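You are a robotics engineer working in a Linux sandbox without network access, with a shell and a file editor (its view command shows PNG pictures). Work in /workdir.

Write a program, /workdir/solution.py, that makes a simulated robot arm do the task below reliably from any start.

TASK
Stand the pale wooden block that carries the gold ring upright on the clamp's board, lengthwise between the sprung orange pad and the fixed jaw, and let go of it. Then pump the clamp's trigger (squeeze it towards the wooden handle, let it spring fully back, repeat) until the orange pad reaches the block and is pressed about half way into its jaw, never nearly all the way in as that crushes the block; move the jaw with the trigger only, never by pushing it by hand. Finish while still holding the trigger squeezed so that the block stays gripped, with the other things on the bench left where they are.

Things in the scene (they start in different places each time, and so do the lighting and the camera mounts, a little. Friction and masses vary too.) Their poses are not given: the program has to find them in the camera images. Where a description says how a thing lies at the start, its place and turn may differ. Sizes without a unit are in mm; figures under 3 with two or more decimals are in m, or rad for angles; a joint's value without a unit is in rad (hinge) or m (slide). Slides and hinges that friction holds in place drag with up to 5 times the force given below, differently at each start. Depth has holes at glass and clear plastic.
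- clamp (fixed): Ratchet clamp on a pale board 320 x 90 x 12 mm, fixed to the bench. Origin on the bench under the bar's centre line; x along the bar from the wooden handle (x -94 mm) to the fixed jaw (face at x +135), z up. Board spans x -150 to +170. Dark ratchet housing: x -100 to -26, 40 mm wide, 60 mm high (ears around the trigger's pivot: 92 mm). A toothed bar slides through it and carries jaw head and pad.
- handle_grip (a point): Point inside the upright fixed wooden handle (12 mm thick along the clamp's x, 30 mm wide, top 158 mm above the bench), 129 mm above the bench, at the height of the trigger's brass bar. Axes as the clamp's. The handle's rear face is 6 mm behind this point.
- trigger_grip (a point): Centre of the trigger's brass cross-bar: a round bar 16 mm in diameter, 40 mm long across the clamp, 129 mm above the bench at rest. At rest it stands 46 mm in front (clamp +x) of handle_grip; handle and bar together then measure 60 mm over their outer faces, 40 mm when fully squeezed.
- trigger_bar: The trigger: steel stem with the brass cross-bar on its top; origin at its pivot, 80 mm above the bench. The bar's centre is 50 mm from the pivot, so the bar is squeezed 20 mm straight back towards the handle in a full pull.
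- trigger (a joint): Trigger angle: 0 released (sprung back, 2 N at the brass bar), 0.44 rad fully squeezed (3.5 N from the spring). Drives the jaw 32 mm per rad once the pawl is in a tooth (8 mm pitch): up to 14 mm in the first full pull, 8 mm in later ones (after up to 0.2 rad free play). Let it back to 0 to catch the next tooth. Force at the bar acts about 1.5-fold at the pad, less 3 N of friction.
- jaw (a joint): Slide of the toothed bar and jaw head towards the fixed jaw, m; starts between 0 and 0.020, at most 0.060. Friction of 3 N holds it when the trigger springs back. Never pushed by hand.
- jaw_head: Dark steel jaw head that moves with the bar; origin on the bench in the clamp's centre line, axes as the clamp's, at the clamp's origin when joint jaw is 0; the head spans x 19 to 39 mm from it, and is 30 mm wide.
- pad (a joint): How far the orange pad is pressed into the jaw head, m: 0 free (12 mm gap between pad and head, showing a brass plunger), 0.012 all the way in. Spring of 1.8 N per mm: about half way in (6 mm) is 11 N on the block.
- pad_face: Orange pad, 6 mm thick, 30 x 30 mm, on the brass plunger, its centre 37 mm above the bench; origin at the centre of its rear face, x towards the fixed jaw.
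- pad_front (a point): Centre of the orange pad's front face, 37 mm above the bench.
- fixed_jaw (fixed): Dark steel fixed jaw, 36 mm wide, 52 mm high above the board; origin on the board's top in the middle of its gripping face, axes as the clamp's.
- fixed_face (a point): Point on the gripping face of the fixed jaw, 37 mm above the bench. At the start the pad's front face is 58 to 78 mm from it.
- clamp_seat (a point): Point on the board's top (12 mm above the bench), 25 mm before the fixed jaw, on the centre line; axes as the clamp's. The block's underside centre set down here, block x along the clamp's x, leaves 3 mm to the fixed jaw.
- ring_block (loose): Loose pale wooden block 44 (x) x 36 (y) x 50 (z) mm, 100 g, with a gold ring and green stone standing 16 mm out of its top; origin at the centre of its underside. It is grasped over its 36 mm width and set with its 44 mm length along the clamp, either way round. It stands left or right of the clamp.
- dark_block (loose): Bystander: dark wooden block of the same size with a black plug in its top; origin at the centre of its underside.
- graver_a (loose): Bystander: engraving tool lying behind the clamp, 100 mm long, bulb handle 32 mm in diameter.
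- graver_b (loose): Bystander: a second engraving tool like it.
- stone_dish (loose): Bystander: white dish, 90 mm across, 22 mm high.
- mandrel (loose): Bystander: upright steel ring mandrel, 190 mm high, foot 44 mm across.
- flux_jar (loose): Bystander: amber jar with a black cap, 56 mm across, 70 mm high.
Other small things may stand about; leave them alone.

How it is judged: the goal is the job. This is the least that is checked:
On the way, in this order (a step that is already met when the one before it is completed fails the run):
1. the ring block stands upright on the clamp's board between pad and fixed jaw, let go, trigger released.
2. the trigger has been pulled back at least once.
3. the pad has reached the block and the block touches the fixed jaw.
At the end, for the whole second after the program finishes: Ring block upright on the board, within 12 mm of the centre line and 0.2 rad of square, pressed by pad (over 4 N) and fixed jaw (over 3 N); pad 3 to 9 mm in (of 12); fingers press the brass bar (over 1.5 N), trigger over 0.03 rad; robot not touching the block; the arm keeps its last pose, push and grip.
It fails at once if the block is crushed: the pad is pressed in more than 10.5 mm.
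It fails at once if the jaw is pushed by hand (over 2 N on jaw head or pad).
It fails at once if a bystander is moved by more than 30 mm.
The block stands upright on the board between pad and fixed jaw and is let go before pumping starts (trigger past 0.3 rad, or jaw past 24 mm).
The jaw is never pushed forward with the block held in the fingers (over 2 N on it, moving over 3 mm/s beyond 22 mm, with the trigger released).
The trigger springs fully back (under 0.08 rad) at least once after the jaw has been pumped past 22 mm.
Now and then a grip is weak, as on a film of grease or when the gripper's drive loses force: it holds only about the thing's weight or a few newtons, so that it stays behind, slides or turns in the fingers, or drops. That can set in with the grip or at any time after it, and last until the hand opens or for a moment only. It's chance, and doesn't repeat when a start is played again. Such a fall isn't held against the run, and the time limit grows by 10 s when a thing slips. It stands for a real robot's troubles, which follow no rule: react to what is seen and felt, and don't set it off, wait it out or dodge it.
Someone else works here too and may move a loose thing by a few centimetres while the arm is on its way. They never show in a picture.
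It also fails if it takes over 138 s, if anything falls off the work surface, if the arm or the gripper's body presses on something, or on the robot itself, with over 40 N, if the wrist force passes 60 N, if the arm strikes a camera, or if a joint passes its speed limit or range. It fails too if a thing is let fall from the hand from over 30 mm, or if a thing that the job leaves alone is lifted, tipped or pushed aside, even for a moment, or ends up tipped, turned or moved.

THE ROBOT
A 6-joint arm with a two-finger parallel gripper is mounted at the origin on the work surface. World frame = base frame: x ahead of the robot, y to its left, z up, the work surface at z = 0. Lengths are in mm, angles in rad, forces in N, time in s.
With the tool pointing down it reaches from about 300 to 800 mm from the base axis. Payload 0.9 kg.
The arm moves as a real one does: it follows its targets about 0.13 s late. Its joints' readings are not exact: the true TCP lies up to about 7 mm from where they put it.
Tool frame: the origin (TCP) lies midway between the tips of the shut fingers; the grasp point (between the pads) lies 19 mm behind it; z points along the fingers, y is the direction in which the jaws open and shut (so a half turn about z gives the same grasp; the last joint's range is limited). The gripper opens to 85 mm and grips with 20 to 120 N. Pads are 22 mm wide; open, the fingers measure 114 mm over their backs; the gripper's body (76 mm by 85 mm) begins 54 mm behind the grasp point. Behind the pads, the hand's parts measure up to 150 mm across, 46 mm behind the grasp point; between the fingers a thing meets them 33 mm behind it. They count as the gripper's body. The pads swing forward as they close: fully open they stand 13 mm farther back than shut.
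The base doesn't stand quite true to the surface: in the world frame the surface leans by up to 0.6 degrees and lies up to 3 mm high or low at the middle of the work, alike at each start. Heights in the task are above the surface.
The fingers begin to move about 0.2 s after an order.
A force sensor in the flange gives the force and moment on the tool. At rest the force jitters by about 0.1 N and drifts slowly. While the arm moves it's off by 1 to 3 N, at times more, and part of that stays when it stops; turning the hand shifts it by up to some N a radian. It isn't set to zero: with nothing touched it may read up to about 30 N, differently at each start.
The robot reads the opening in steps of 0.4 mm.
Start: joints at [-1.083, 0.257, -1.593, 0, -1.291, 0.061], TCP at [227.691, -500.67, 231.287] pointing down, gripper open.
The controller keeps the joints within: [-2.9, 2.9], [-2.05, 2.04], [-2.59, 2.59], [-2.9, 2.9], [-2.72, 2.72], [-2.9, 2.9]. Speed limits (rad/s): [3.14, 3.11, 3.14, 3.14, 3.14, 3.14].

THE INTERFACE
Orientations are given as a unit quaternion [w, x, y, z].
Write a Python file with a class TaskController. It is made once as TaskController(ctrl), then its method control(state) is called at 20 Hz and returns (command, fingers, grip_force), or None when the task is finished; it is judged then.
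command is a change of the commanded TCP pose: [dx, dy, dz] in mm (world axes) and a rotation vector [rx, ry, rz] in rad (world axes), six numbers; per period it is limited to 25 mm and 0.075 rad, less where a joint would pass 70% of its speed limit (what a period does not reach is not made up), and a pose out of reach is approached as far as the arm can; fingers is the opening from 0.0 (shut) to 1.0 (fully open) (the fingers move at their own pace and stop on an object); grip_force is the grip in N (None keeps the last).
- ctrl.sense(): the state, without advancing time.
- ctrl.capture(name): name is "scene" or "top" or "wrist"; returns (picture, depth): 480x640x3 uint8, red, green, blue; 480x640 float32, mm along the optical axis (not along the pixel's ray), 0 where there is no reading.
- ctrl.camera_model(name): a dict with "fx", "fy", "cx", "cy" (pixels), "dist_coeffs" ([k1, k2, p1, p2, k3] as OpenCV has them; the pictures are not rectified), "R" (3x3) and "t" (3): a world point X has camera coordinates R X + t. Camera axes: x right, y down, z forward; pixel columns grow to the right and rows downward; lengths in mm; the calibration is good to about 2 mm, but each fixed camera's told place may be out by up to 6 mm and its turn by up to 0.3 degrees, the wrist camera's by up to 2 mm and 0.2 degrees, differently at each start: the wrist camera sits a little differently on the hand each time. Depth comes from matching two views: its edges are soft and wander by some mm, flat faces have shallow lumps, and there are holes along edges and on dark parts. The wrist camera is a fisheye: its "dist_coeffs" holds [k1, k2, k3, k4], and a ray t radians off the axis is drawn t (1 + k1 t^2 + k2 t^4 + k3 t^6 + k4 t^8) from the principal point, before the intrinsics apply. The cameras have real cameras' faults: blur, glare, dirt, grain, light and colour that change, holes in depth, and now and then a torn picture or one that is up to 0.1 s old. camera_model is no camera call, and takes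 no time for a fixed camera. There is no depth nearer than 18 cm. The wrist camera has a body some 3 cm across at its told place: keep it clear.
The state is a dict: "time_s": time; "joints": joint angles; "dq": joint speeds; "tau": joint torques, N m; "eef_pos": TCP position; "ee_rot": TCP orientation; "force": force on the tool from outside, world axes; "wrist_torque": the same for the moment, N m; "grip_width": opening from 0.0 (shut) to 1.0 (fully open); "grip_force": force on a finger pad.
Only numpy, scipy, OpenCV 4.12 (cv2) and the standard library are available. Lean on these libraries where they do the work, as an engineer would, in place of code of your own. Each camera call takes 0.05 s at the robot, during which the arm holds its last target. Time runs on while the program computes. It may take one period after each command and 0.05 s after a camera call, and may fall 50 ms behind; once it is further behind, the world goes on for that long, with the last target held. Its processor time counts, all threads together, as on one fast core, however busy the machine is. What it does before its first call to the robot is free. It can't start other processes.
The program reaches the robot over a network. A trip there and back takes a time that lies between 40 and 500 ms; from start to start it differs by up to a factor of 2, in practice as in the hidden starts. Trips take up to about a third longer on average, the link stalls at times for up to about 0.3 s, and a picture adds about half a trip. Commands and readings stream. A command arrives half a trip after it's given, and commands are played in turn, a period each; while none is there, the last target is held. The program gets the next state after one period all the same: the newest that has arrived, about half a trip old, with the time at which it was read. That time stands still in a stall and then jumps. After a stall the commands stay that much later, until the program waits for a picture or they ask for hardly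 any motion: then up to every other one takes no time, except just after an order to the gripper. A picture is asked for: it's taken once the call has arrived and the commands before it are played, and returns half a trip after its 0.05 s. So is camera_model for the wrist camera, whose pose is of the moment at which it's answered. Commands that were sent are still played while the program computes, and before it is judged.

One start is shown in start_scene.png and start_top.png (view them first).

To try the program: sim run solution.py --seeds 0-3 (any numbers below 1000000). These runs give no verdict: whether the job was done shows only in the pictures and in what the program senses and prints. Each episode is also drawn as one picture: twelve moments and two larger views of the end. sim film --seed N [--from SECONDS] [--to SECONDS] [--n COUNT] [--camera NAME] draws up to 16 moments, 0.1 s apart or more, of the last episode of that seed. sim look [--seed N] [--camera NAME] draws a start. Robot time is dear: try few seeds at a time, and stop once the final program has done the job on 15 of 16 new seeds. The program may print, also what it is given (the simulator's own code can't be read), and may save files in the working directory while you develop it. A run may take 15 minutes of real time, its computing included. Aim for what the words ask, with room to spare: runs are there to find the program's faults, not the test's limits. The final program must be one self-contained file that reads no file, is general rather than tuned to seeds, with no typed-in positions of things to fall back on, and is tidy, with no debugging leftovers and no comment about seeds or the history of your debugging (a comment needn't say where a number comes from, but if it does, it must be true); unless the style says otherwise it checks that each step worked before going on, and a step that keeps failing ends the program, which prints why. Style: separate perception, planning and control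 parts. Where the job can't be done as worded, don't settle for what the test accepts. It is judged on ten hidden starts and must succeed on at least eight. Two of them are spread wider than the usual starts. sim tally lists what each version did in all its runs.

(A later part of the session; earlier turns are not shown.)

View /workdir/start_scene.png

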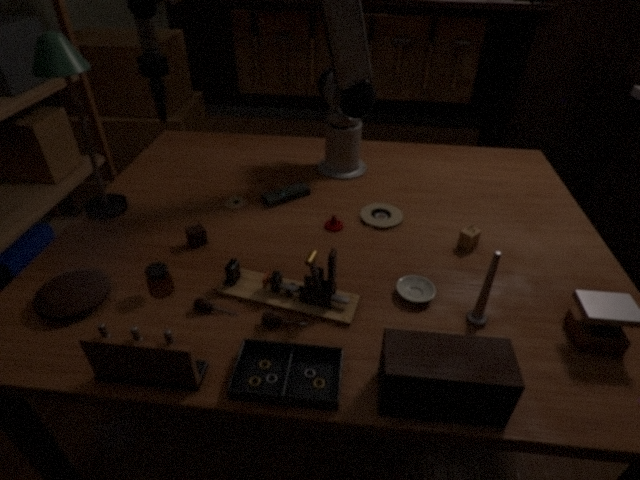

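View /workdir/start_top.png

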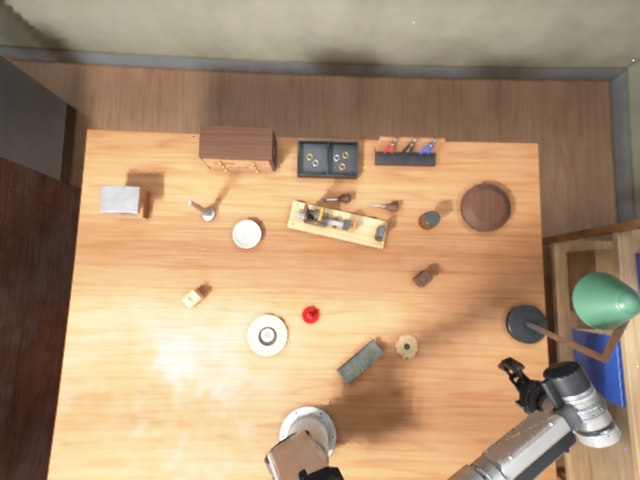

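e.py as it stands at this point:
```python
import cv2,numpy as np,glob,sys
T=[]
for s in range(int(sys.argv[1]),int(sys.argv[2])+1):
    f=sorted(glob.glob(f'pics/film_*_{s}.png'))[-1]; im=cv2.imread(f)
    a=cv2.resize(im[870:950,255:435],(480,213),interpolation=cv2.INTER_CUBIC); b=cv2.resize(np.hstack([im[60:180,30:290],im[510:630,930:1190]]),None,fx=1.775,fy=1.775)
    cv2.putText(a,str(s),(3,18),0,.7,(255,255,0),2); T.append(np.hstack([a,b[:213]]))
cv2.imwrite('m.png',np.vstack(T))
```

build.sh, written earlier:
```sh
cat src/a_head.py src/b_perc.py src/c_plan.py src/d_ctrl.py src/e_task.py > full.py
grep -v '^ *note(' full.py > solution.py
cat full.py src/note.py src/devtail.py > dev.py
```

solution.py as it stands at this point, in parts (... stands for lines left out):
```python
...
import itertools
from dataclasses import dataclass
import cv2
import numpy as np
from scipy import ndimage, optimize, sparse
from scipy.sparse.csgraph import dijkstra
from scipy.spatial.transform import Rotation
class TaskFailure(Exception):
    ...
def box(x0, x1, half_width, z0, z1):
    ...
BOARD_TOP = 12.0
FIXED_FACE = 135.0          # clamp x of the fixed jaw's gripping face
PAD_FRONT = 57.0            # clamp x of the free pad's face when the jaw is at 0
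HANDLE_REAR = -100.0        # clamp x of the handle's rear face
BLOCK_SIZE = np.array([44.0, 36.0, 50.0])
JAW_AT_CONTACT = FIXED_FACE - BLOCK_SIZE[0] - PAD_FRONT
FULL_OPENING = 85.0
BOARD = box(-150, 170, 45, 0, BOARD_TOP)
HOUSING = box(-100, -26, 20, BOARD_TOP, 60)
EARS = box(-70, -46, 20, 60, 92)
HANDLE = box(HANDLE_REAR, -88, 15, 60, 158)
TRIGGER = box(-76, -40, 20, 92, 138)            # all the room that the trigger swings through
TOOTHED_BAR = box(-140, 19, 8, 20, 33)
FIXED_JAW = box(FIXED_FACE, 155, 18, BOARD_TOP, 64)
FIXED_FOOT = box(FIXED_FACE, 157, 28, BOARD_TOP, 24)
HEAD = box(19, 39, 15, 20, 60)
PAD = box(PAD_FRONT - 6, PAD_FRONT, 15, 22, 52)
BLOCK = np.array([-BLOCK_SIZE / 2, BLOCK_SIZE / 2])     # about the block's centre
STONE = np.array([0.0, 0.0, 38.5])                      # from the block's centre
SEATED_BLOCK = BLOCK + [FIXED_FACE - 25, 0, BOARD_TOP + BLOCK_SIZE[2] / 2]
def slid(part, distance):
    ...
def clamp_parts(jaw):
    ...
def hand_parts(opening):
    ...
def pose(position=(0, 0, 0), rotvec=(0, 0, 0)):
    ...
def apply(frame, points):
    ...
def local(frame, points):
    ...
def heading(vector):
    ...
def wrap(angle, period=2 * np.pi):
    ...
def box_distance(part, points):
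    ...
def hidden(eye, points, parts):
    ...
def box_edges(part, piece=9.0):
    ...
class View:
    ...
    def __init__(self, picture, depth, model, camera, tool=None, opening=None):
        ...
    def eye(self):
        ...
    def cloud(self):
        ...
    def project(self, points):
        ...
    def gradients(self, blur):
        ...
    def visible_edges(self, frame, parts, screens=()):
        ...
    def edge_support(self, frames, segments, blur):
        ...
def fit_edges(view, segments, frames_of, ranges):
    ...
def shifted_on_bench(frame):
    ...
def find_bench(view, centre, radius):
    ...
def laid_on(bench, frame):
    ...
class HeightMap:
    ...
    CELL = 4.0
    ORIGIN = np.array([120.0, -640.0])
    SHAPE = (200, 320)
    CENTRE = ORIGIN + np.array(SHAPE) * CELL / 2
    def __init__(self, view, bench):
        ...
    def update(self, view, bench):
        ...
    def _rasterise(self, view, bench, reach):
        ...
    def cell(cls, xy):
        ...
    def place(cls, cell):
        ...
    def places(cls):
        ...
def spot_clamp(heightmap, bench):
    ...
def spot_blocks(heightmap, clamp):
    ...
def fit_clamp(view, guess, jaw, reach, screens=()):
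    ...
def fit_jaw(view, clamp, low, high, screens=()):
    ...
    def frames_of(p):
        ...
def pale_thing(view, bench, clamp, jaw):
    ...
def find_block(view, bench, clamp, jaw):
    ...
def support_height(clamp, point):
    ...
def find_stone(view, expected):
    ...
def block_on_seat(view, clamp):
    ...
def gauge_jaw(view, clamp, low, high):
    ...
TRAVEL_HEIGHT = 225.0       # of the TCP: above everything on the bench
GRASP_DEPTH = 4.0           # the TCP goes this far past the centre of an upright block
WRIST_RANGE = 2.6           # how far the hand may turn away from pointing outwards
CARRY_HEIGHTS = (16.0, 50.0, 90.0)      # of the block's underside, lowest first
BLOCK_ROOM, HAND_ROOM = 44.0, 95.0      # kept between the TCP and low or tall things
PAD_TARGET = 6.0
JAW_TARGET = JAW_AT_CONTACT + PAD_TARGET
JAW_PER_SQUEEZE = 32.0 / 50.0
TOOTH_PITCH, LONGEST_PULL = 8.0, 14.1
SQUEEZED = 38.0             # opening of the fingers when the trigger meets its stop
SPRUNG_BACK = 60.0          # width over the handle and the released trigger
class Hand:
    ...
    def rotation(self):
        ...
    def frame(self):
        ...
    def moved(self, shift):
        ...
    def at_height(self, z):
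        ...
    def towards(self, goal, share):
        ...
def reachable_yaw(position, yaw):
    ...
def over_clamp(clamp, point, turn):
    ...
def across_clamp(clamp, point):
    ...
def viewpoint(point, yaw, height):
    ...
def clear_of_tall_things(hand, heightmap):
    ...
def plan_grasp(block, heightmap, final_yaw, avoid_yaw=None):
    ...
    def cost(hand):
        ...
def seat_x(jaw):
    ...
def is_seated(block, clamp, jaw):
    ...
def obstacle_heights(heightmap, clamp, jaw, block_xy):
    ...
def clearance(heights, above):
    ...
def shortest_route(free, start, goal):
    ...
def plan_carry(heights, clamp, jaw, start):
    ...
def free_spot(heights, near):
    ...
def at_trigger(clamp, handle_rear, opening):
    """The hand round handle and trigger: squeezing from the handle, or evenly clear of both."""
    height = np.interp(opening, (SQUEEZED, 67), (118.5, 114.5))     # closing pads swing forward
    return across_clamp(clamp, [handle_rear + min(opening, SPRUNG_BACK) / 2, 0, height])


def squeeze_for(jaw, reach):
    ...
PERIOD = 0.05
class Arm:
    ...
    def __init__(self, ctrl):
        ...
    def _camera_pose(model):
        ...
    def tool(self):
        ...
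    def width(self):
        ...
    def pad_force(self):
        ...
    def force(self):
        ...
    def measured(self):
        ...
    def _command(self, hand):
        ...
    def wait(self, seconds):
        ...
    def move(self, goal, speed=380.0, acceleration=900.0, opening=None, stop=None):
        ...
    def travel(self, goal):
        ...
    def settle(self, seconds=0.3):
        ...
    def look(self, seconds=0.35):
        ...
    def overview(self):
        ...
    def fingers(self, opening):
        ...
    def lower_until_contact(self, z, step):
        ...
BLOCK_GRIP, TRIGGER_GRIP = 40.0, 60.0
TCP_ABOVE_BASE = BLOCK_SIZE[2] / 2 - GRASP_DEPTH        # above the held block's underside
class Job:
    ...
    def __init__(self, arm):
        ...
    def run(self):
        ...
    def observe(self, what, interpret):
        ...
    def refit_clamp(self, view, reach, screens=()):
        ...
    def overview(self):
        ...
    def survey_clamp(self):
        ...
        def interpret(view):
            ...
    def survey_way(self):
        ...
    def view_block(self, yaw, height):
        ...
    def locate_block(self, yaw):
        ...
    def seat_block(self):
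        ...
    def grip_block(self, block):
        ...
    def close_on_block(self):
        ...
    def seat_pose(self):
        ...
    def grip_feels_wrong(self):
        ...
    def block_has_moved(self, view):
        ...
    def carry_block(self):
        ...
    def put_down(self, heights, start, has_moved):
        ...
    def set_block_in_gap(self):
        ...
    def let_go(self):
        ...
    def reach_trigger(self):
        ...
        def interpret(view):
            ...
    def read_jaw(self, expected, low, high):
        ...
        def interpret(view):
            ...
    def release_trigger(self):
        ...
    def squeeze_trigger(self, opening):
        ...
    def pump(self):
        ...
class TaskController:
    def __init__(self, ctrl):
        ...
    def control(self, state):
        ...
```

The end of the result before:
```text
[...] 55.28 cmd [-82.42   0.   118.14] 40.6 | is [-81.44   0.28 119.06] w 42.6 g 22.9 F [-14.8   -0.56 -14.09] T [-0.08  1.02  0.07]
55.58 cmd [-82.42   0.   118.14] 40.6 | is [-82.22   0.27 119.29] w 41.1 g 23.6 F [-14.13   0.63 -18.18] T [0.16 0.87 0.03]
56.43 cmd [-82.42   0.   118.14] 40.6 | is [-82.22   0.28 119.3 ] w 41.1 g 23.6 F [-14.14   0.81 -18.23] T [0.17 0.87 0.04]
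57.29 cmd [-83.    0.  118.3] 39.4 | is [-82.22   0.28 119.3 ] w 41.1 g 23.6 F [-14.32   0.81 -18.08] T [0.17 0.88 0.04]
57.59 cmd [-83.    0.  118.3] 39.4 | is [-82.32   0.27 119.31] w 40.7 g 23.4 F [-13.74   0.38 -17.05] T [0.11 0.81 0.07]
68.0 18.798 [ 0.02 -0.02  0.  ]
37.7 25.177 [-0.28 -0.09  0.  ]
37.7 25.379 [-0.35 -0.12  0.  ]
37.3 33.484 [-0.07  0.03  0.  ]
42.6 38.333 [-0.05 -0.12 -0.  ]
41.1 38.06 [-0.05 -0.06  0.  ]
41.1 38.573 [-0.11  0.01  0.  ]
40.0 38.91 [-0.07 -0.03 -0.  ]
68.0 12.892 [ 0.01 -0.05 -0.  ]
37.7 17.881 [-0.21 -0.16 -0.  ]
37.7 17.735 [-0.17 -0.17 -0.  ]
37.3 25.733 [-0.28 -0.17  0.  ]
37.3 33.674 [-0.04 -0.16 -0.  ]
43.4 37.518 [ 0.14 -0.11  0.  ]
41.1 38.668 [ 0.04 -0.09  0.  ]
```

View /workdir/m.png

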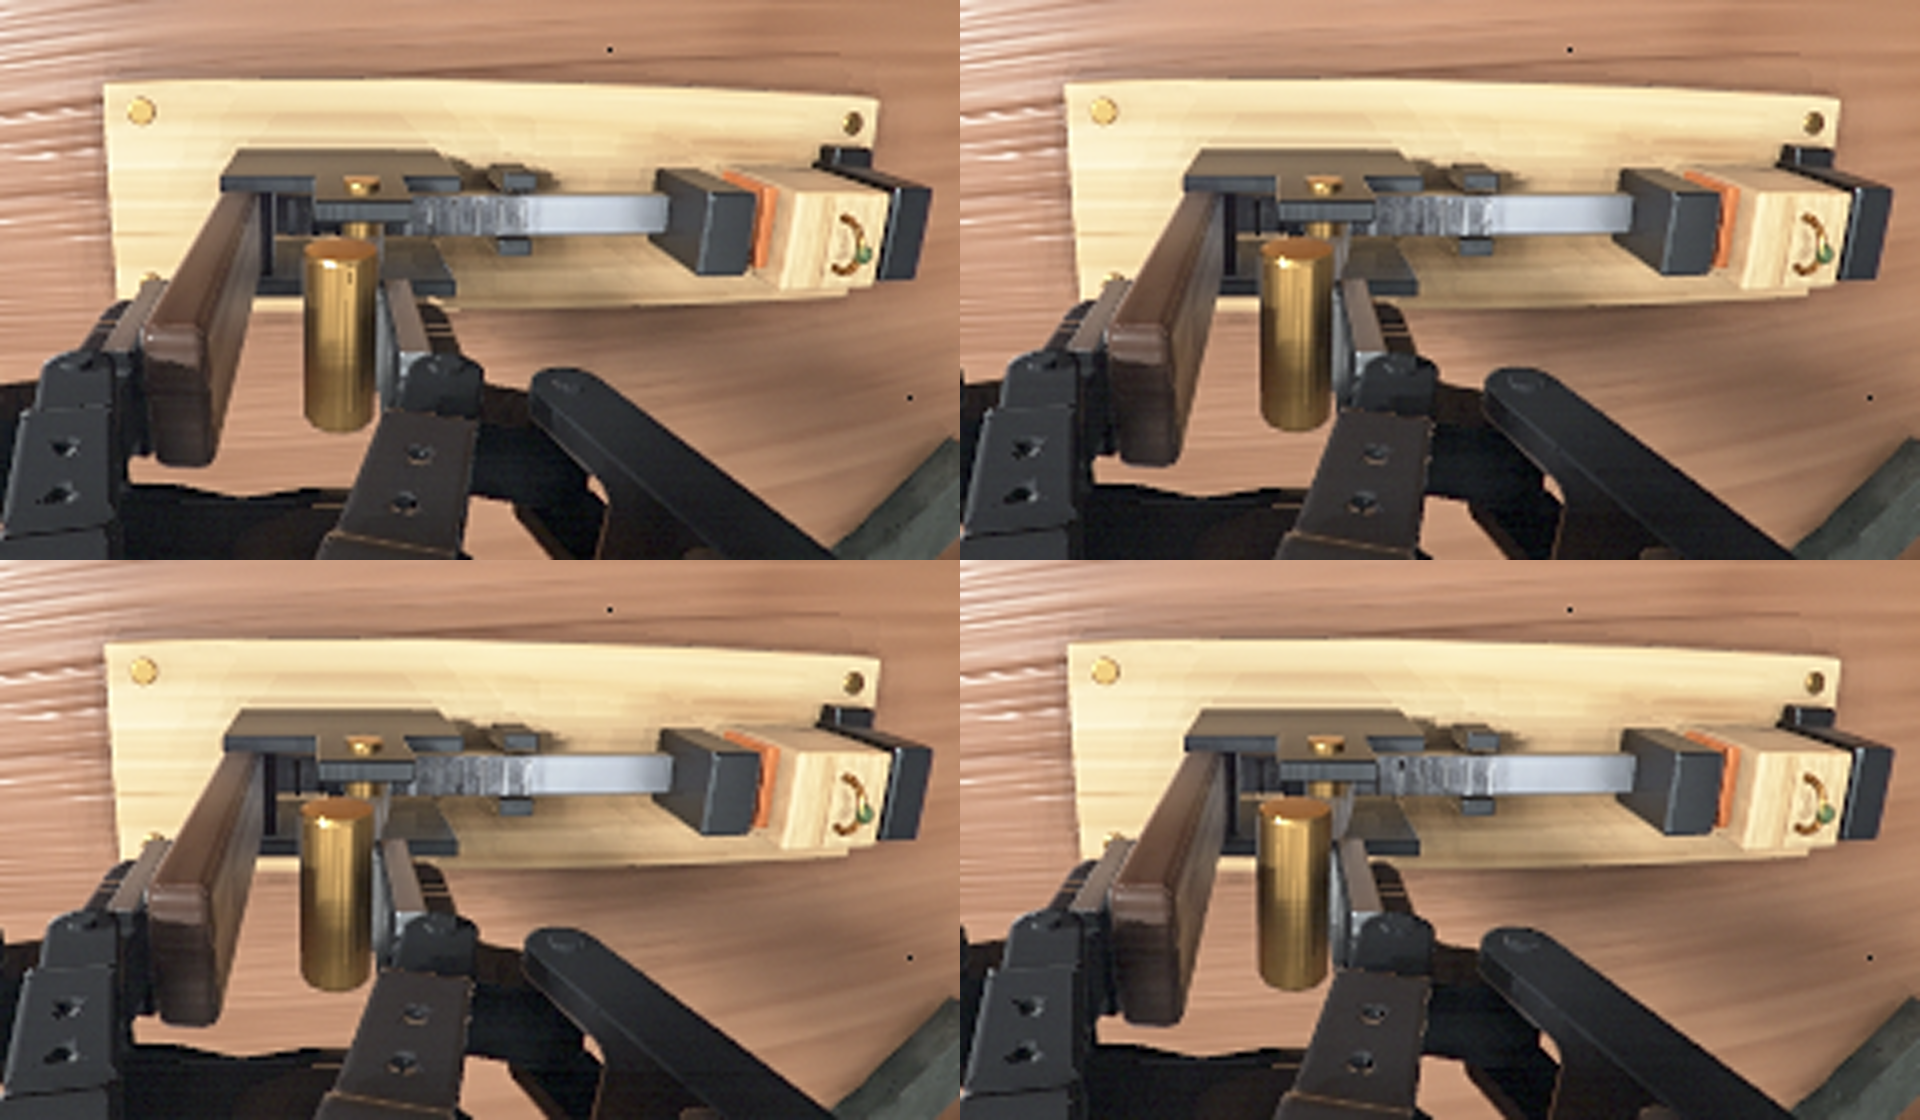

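```bash
cd /workdir; python3 - <<'E'
def sub(f,a,b):
    s=open(f).read(); assert a in s,(f,a); open(f,'w').write(s.replace(a,b))
sub('src/c_plan.py',"    return across_clamp(clamp, [handle_rear + min","    slack = 0.7     # taken up as the arm gives under the trigger's load\n    return across_clamp(clamp, [handle_rear - slack + min")
E
sh build.sh; sim run solution.py --seeds 200-203 | grep -v drawn; sim run solution.py --seeds 204-207 | grep -v drawn; python3 e.py 200 207
```

View /workdir/m.png

```text
seed 200: ran (74.34 s, 1.59 s of it while the program computed)
  peaks (forces smoothed over 0.04 s; joint_speed as a share of its limit): {'wrist_N': 16.75, 'joint_speed': 0.37}
  printed:
    Done: the pad is 6.2 mm in and the trigger is held.
seed 201: ran (67.17 s, 1.14 s of it while the program computed)
  peaks (forces smoothed over 0.04 s; joint_speed as a share of its limit): {'wrist_N': 16.97, 'joint_speed': 0.37}
  printed:
    Done: the pad is 5.9 mm in and the trigger is held.
seed 202: ran (60.13 s, 1.2 s of it while the program computed)
  peaks (forces smoothed over 0.04 s; joint_speed as a share of its limit): {'wrist_N': 15.06, 'joint_speed': 0.31}
  printed:
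    Done: the pad is 5.5 mm in and the trigger is held.
seed 203: ran (61.45 s, 1.67 s of it while the program computed)
  peaks (forces smoothed over 0.04 s; joint_speed as a share of its limit): {'wrist_N': 20.71, 'joint_speed': 0.38}; upsets: ['ring_block was moved 23 mm at 9.6 s']
  printed:
    Done: the pad is 6.1 mm in and the trigger is held.
4 run
seed 204: ran (62.33 s, 1.09 s of it while the program computed)
  peaks (forces smoothed over 0.04 s; joint_speed as a share of its limit): {'wrist_N': 12.63, 'joint_speed': 0.37}
  printed:
    Done: the pad is 5.9 mm in and the trigger is held.
seed 205: ran (64.07 s, 1.16 s of it while the program computed)
  peaks (forces smoothed over 0.04 s; joint_speed as a share of its limit): {'wrist_N': 15.82, 'joint_speed': 0.37}; upsets: ['ring_block was moved 21 mm at 9.8 s']
  printed:
    Done: the pad is 5.8 mm in and the trigger is held.
seed 206: ran (68.01 s, 1.27 s of it while the program computed)
  peaks (forces smoothed over 0.04 s; joint_speed as a share of its limit): {'wrist_N': 11.5, 'joint_speed': 0.31}; upsets: ['ring_block was moved 22 mm at 11.1 s']
  printed:
    Done: the pad is 6.2 mm in and the trigger is held.
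seed 207: ran (70.12 s, 1.14 s of it while the program computed)
  peaks (forces smoothed over 0.04 s; joint_speed as a share of its limit): {'wrist_N': 16.11, 'joint_speed': 0.38}; upsets: ['ring_block was moved 16 mm at 3.3 s']
  printed:
    Done: the pad is 5.7 mm in and the trigger is held.
4 run
```

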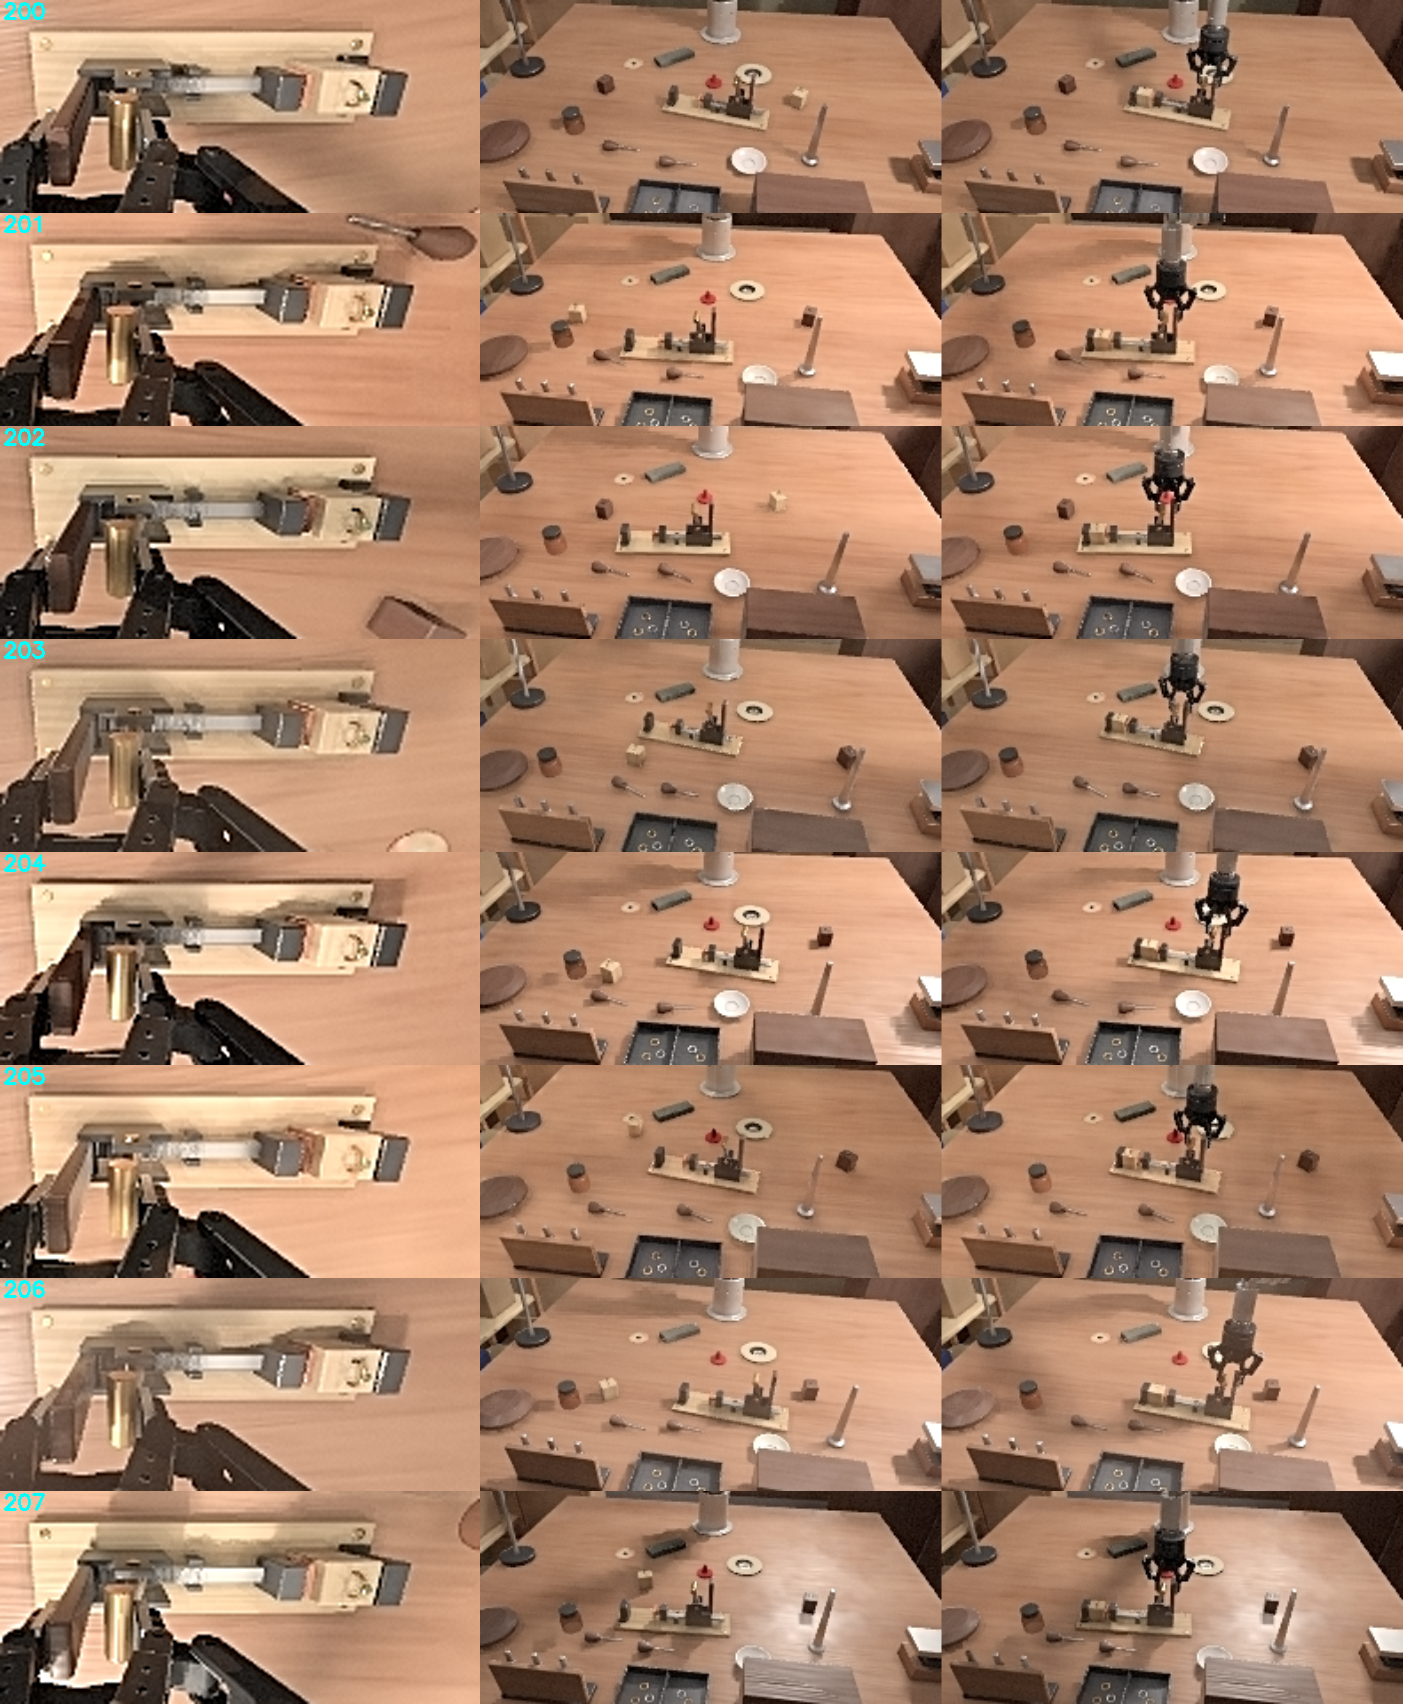

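```bash
cd /workdir; sim run solution.py --seeds 208-211 | grep -v drawn; sim run solution.py --seeds 212-215 | grep -v drawn; python3 e.py 208 215
```

View /workdir/m.png

```text
seed 208: ran (62.65 s, 1.41 s of it while the program computed)
  peaks (forces smoothed over 0.04 s; joint_speed as a share of its limit): {'wrist_N': 19.67, 'joint_speed': 0.37}
  printed:
    Done: the pad is 6.1 mm in and the trigger is held.
seed 209: ran (85.28 s, 1.24 s of it while the program computed)
  peaks (forces smoothed over 0.04 s; joint_speed as a share of its limit): {'wrist_N': 11.78, 'joint_speed': 0.38}
  printed:
    The grip on the block feels weak: opening and closing again.
    The grip on the block gave way: putting it down to grip it again.
    Done: the pad is 5.6 mm in and the trigger is held.
seed 210: ran (73.28 s, 1.28 s of it while the program computed)
  peaks (forces smoothed over 0.04 s; joint_speed as a share of its limit): {'wrist_N': 21.76, 'joint_speed': 0.38}; upsets: ['ring_block was moved 23 mm at 10.4 s']
  printed:
    Done: the pad is 5.5 mm in and the trigger is held.
seed 211: ran (66.18 s, 1.44 s of it while the program computed)
  peaks (forces smoothed over 0.04 s; joint_speed as a share of its limit): {'wrist_N': 18.0, 'joint_speed': 0.35}; upsets: ['ring_block was moved 22 mm at 11.1 s']
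  printed:
    Done: the pad is 6.1 mm in and the trigger is held.
4 run
seed 212: ran (75.78 s, 1.36 s of it while the program computed)
  peaks (forces smoothed over 0.04 s; joint_speed as a share of its limit): {'wrist_N': 17.96, 'joint_speed': 0.29}
  printed:
    Done: the pad is 5.9 mm in and the trigger is held.
seed 213: ran (62.48 s, 1.1 s of it while the program computed)
  peaks (forces smoothed over 0.04 s; joint_speed as a share of its limit): {'wrist_N': 21.39, 'joint_speed': 0.37}
  printed:
    Done: the pad is 5.8 mm in and the trigger is held.
seed 214: ran (68.58 s, 1.33 s of it while the program computed)
  peaks (forces smoothed over 0.04 s; joint_speed as a share of its limit): {'wrist_N': 18.71, 'joint_speed': 0.3}; upsets: ['ring_block was moved 24 mm at 9.6 s']
  printed:
    Done: the pad is 5.8 mm in and the trigger is held.
seed 215: ran (68.83 s, 1.52 s of it while the program computed)
  peaks (forces smoothed over 0.04 s; joint_speed as a share of its limit): {'wrist_N': 15.96, 'joint_speed': 0.29}; upsets: ['ring_block was moved 25 mm at 9.1 s']
  printed:
    Done: the pad is 6.3 mm in and the trigger is held.
4 run
```

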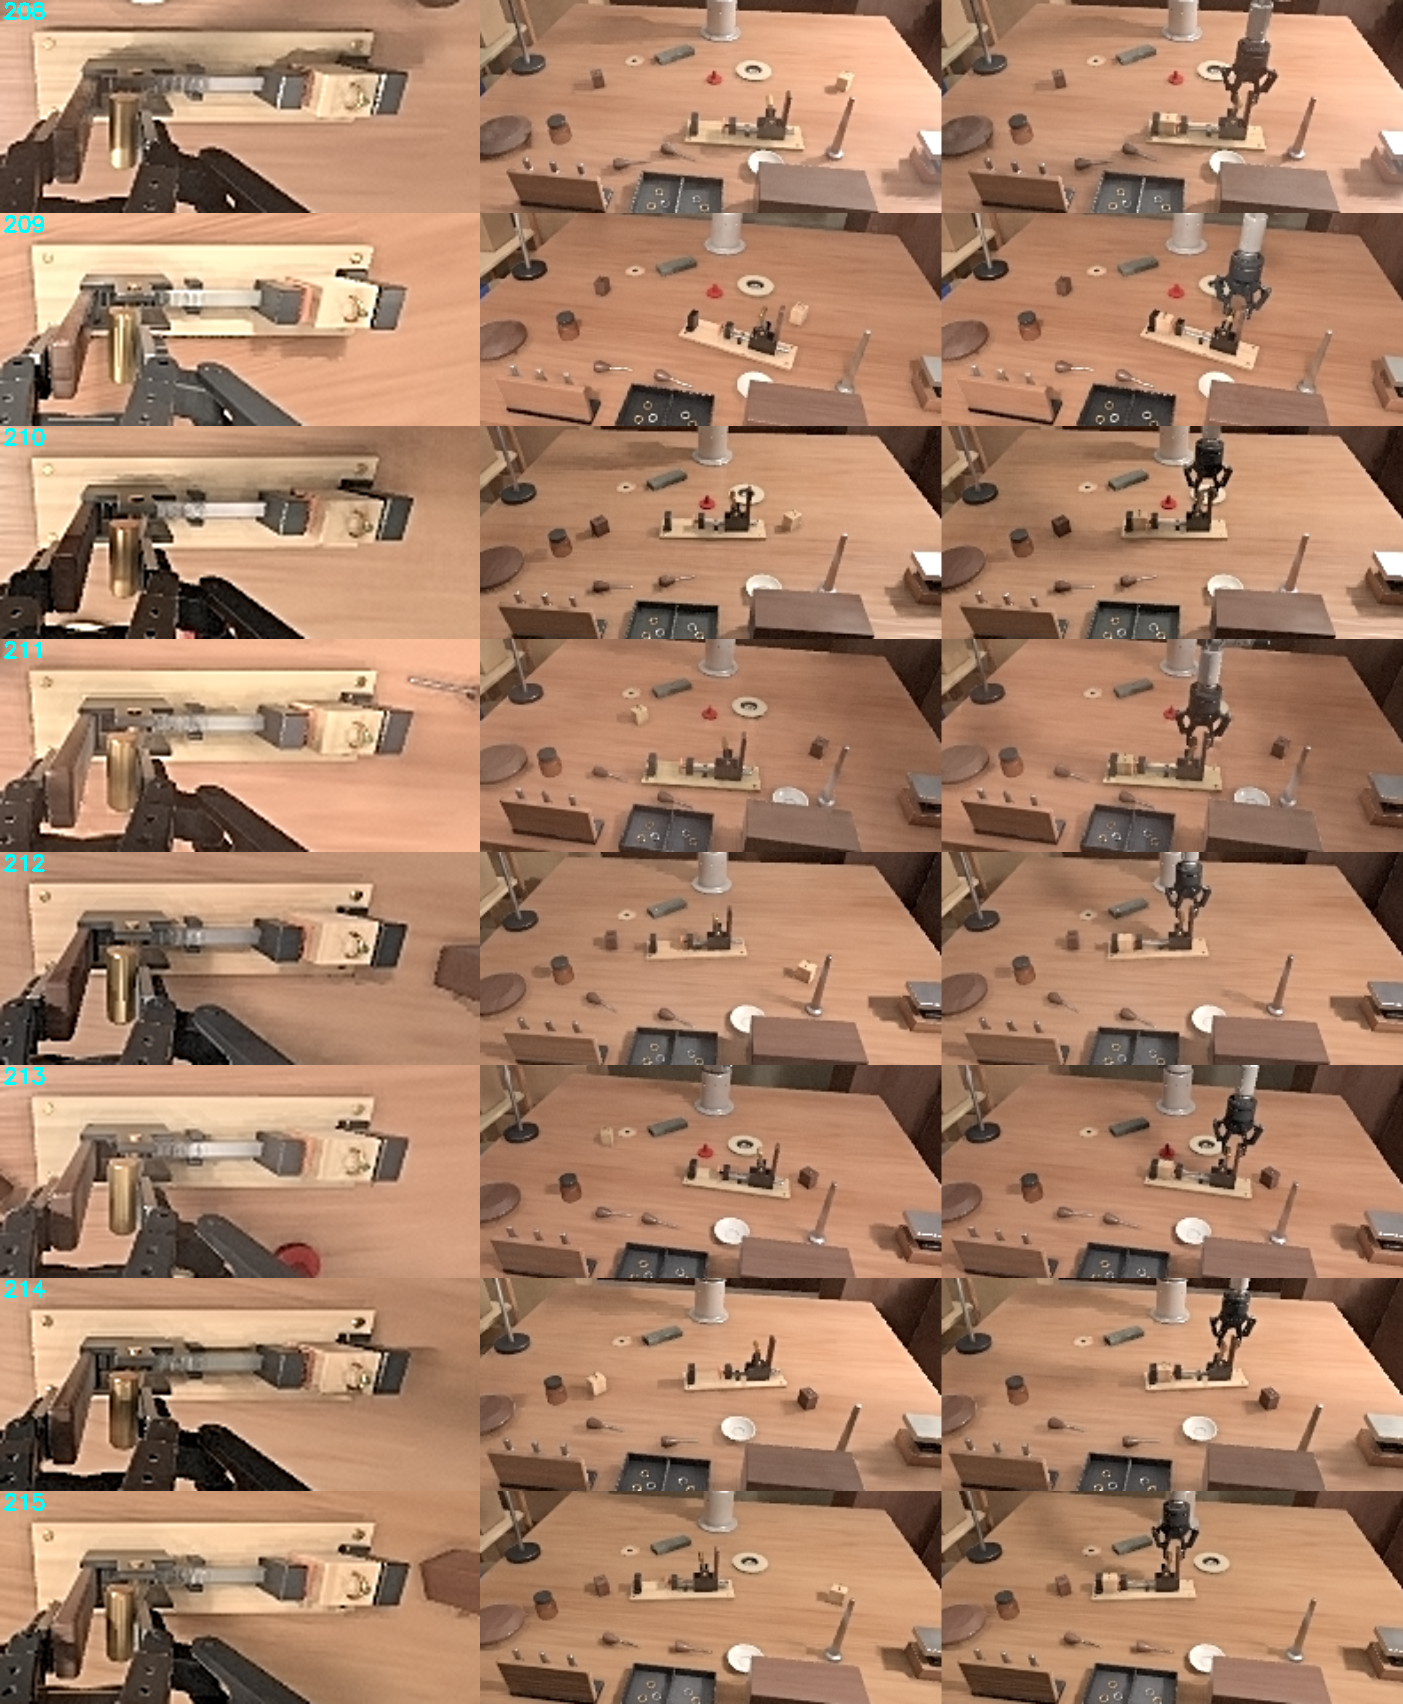

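```bash
cd /workdir; sim tally; grep -n -i -e 'DEV' -e seed -e 'note(' -e 'open(' -e DUMP solution.py; python3 - <<'E'
import ast,re
s=open('solution.py').read(); t=ast.parse(s)
names=[n.name for n in ast.walk(t) if isinstance(n,(ast.FunctionDef,ast.ClassDef))]+[x.id for n in t.body if isinstance(n,ast.Assign) for a in n.targets for x in ast.walk(a) if isinstance(x,ast.Name)]
print('unused:',[n for n in names if len(re.findall(r'\b'+n+r'\b',s))<2], len(s.splitlines()),'lines')
E
sed -n '/= perception/,/= planning/p' solution.py | sed -n '150,290p'
```

```text
version 1, probe.py: 2 runs, on seeds 0-1; peak wrist force 0 N, highest fall 0 mm, largest shift of a thing to be left alone 0 mm
version 2, probe.py: 2 runs, on seeds 1-2; peak wrist force 2 N, highest fall 0 mm, largest shift of a thing to be left alone 0 mm
version 3, dev.py: 1 runs, on seeds 3; peak wrist force 14 N, highest fall 0 mm, largest shift of a thing to be left alone 0 mm
version 4, dev.py: 2 runs, on seeds 4-5; peak wrist force 39 N, highest fall 0 mm, largest shift of a thing to be left alone 0 mm
version 5, dev.py: 6 runs, on seeds 6-11; peak wrist force 23 N, highest fall 0 mm, largest shift of a thing to be left alone 0 mm
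version 6, inj1.py: 2 runs, on seeds 12-13; peak wrist force 17 N, highest fall 9 mm, largest shift of a thing to be left alone 0 mm
version 7, inj2.py: 1 runs, on seeds 14; peak wrist force 16 N, highest fall 5 mm, largest shift of a thing to be left alone 0 mm
version 8, solution.py: 10 runs, on seeds 100-109; peak wrist force 21 N, highest fall 0 mm, largest shift of a thing to be left alone 0 mm
version 9, dev.py: 1 runs, on seeds 109; peak wrist force 19 N, highest fall 0 mm, largest shift of a thing to be left alone 0 mm
version 10, dev.py: 2 runs, on seeds 105,109; peak wrist force 29 N, highest fall 0 mm, largest shift of a thing to be left alone 0 mm
version 11, solution.py as it stands: 16 runs, on seeds 200-215; peak wrist force 22 N, highest fall 0 mm, largest shift of a thing to be left alone 0 mm
unused: ['TaskController'] 1112 lines
        return heights, greys

    @classmethod
    def cell(cls, xy):
        return np.floor((xy - cls.ORIGIN) / cls.CELL).astype(int)

    @classmethod
    def place(cls, cell):
        return cls.ORIGIN + (np.asarray(cell) + 0.5) * cls.CELL

    @classmethod
    def places(cls):
        return cls.place(np.moveaxis(np.indices(cls.SHAPE), 0, -1))


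def spot_clamp(heightmap, bench):
    """Rough pose of the clamp: the best match of its outline in the height map, or None."""
    half = 46
    heights = cv2.copyMakeBorder(np.clip(heightmap.heights, 0, 60), *[half] * 4, cv2.BORDER_CONSTANT, value=0)
    span = np.arange(-half, half + 1) * HeightMap.CELL
    grid = np.stack(np.meshgrid(span, span, [0.0], indexing="ij"), axis=-1)[:, :, 0]
    best_match, best = 0.3, None
    for turn in np.arange(-np.pi, np.pi, np.pi / 36):
        xy = local(pose(rotvec=[0, 0, turn]), grid)[..., :2]
        template = np.zeros(xy.shape[:2], np.float32)
        for part in clamp_parts(10):
            inside = ((xy > part[0, :2]) & (xy < part[1, :2])).all(axis=-1)
            template[inside] = np.maximum(template[inside], min(part[1, 2], 60))
        mask = ((xy > BOARD[0, :2] - 10) & (xy < BOARD[1, :2] + 10)).all(axis=-1).astype(np.float32)
        match = 1 - cv2.matchTemplate(heights, template, cv2.TM_SQDIFF, mask=mask) / (template ** 2).sum()
        if match.max() > best_match:
            place = HeightMap.place(np.unravel_index(match.argmax(), match.shape))
            best_match, best = match.max(), laid_on(bench, pose([*place, 0], [0, 0, turn]))
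    return best


def spot_blocks(heightmap, clamp):
    """Rough places (x, y) of block-sized things beside the clamp, the palest first."""
    labels, count = ndimage.label(heightmap.heights > 25)
    found = []
    for label in range(1, count + 1):
        blob = labels == label
        if not 800 < blob.sum() * HeightMap.CELL ** 2 < 3600:
            continue
        place = HeightMap.place(np.argwhere(blob).mean(axis=0))
        on_clamp = box_distance(BOARD, local(clamp, [*place, 0]) * [1, 1, 0]) < 5
        if on_clamp or np.linalg.norm(place) < 300 or not 30 < np.percentile(heightmap.heights[blob], 80) < 68:
            continue
        around = ndimage.binary_dilation(blob, iterations=12)
        paleness = np.median(heightmap.greys[blob]) / np.median(heightmap.greys[around & ~blob])
        by_arm = heightmap.heights[around].max() > 210      # soft depth edges leave such blobs
        if paleness > 0.7:
            found.append((by_arm - paleness, place))
    return [place for _, place in sorted(found, key=lambda item: item[0])]


def fit_clamp(view, guess, jaw, reach, screens=()):
    """The clamp's pose from its edges, searched within reach of the guess; None if unclear."""
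    parts = [BOARD, FIXED_JAW, HOUSING, HANDLE]
    segments = view.visible_edges(guess, parts, [*clamp_parts(jaw), *screens])
    frames_of = shifted_on_bench(guess)
    turn = reach / 300
    shift, contrast = fit_edges(view, segments, frames_of, [(-reach, reach, 3.0)] * 2 + [(-turn, turn, 0.025)])
    return frames_of(shift[None])[0] if contrast > 1.15 else None


def fit_jaw(view, clamp, low, high, screens=()):
    """The jaw's travel from the edges of its head, searched from low to high; None if unclear."""
    middle = (low + high) / 2
    parts = [slid(HEAD, middle)] + ([slid(PAD, middle)] if high < JAW_AT_CONTACT else [])
    segments = view.visible_edges(clamp, parts, [*clamp_parts(middle), *screens])
    segments = segments[segments[:, 0, 0] == segments[:, 1, 0]]     # only these move across themselves

    def frames_of(p):
        return clamp @ pose((p - middle) * [1, 0, 0])

    (jaw,), contrast = fit_edges(view, segments, frames_of, [(low, high, 0.5)])
    return jaw if contrast > 1.1 else None


def pale_thing(view, bench, clamp, jaw):
    """Upper points, in the bench frame, of the pale block-sized thing nearest to its origin."""
    points, colours = view.cloud()
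    spots = local(bench, points)
    near = (np.abs(spots[:, :2]) < 150).all(axis=1)
    points, colours, spots = points[near], colours[near], spots[near]
    on_clamp = np.min([box_distance(part, local(clamp, points)) for part in clamp_parts(jaw)], axis=0) < 3
    raised = (spots[:, 2] > 26) & ~on_clamp
    cells = tuple(((spots[:, :2] + 150) / 2.5).astype(int).T)
    occupied = np.zeros((121, 121), bool)
    occupied[cells[0][raised], cells[1][raised]] = True
    labels, count = ndimage.label(ndimage.binary_opening(ndimage.binary_closing(occupied), np.ones((3, 3))))
    found = []
    for label in range(1, count + 1):
        if not 800 < (labels == label).sum() * 2.5 ** 2 < 4200:
            continue
        own = raised & (labels[cells] == label)
        distance = np.linalg.norm(spots[:, :2] - spots[own, :2].mean(axis=0), axis=1)
        around = (distance < 90) & (spots[:, 2] < 4)
        if around.any() and np.median(colours[own, 1]) > 0.9 * np.median(colours[around, 1]):
            found.append((np.linalg.norm(spots[own, :2].mean(axis=0)), spots[own]))
    return min(found, key=lambda item: item[0])[1] if found else None


def find_block(view, bench, clamp, jaw):
    """Pose of the centre of the pale block; None unless it is seen whole and upright."""
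    points = pale_thing(view, bench, clamp, jaw)
    if points is None:
        return None
    top = np.percentile(points[:, 2], 70)
    face = points[np.abs(points[:, 2] - top) < 2.5]
    turned = pose(rotvec=[0, 0, np.radians(cv2.minAreaRect(face[:, :2].astype(np.float32))[2])])
    low, high = np.percentile(local(turned, face)[:, :2], [2, 98], axis=0)
    size = high - low
    guess = (bench @ turned @ pose([*(low + high) / 2, np.median(face[:, 2]) - BLOCK_SIZE[2] / 2])
             @ pose(rotvec=[0, 0, 0 if size[0] > size[1] else np.pi / 2]))
    tallness = np.median(face[:, 2]) - support_height(clamp, guess[:3, 3])
    soft_edges = 4.0        # the depth rounds this much off the top's length and width
    if abs(tallness - BLOCK_SIZE[2]) > 3.5 or np.abs(np.sort(size)[::-1] + soft_edges - BLOCK_SIZE[:2]).max() > 6:
        return None
    segments = view.visible_edges(guess, [BLOCK])
    frames_of = shifted_on_bench(guess)
    shift, _ = fit_edges(view, segments, frames_of, [(-3, 3, 1.5)] * 2 + [(-0.12, 0.12, 0.06)])
    return frames_of(shift[None])[0]


def support_height(clamp, point):
    """Height above the bench of what a thing at this point would stand on."""
    return BOARD_TOP if box_distance(BOARD, local(clamp, point) * [1, 1, 0] + [0, 0, 1]) < 0 else 0.0


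def find_stone(view, expected):
    """Offset in pixels of the ring's green stone from an expected pixel; None if not near it."""
    reach = 20
    red, green, blue = cv2.split(view.picture.astype(np.float32))
    overexposed = np.maximum(red - 200, 0)      # wood turns greenish when its red is clipped
    greenness = cv2.GaussianBlur(np.clip(green - red + (green - blue) / 4 - 1.5 * overexposed, -25, 60), (0, 0), 1.8)
    blob = greenness - cv2.dilate(greenness, cv2.circle(np.zeros((17, 17), np.uint8), (8, 8), 8, 1))
    patch = cv2.getRectSubPix(blob, (2 * reach + 1,) * 2, tuple(map(float, expected)))
    if patch.max() < 6:
        return None
```

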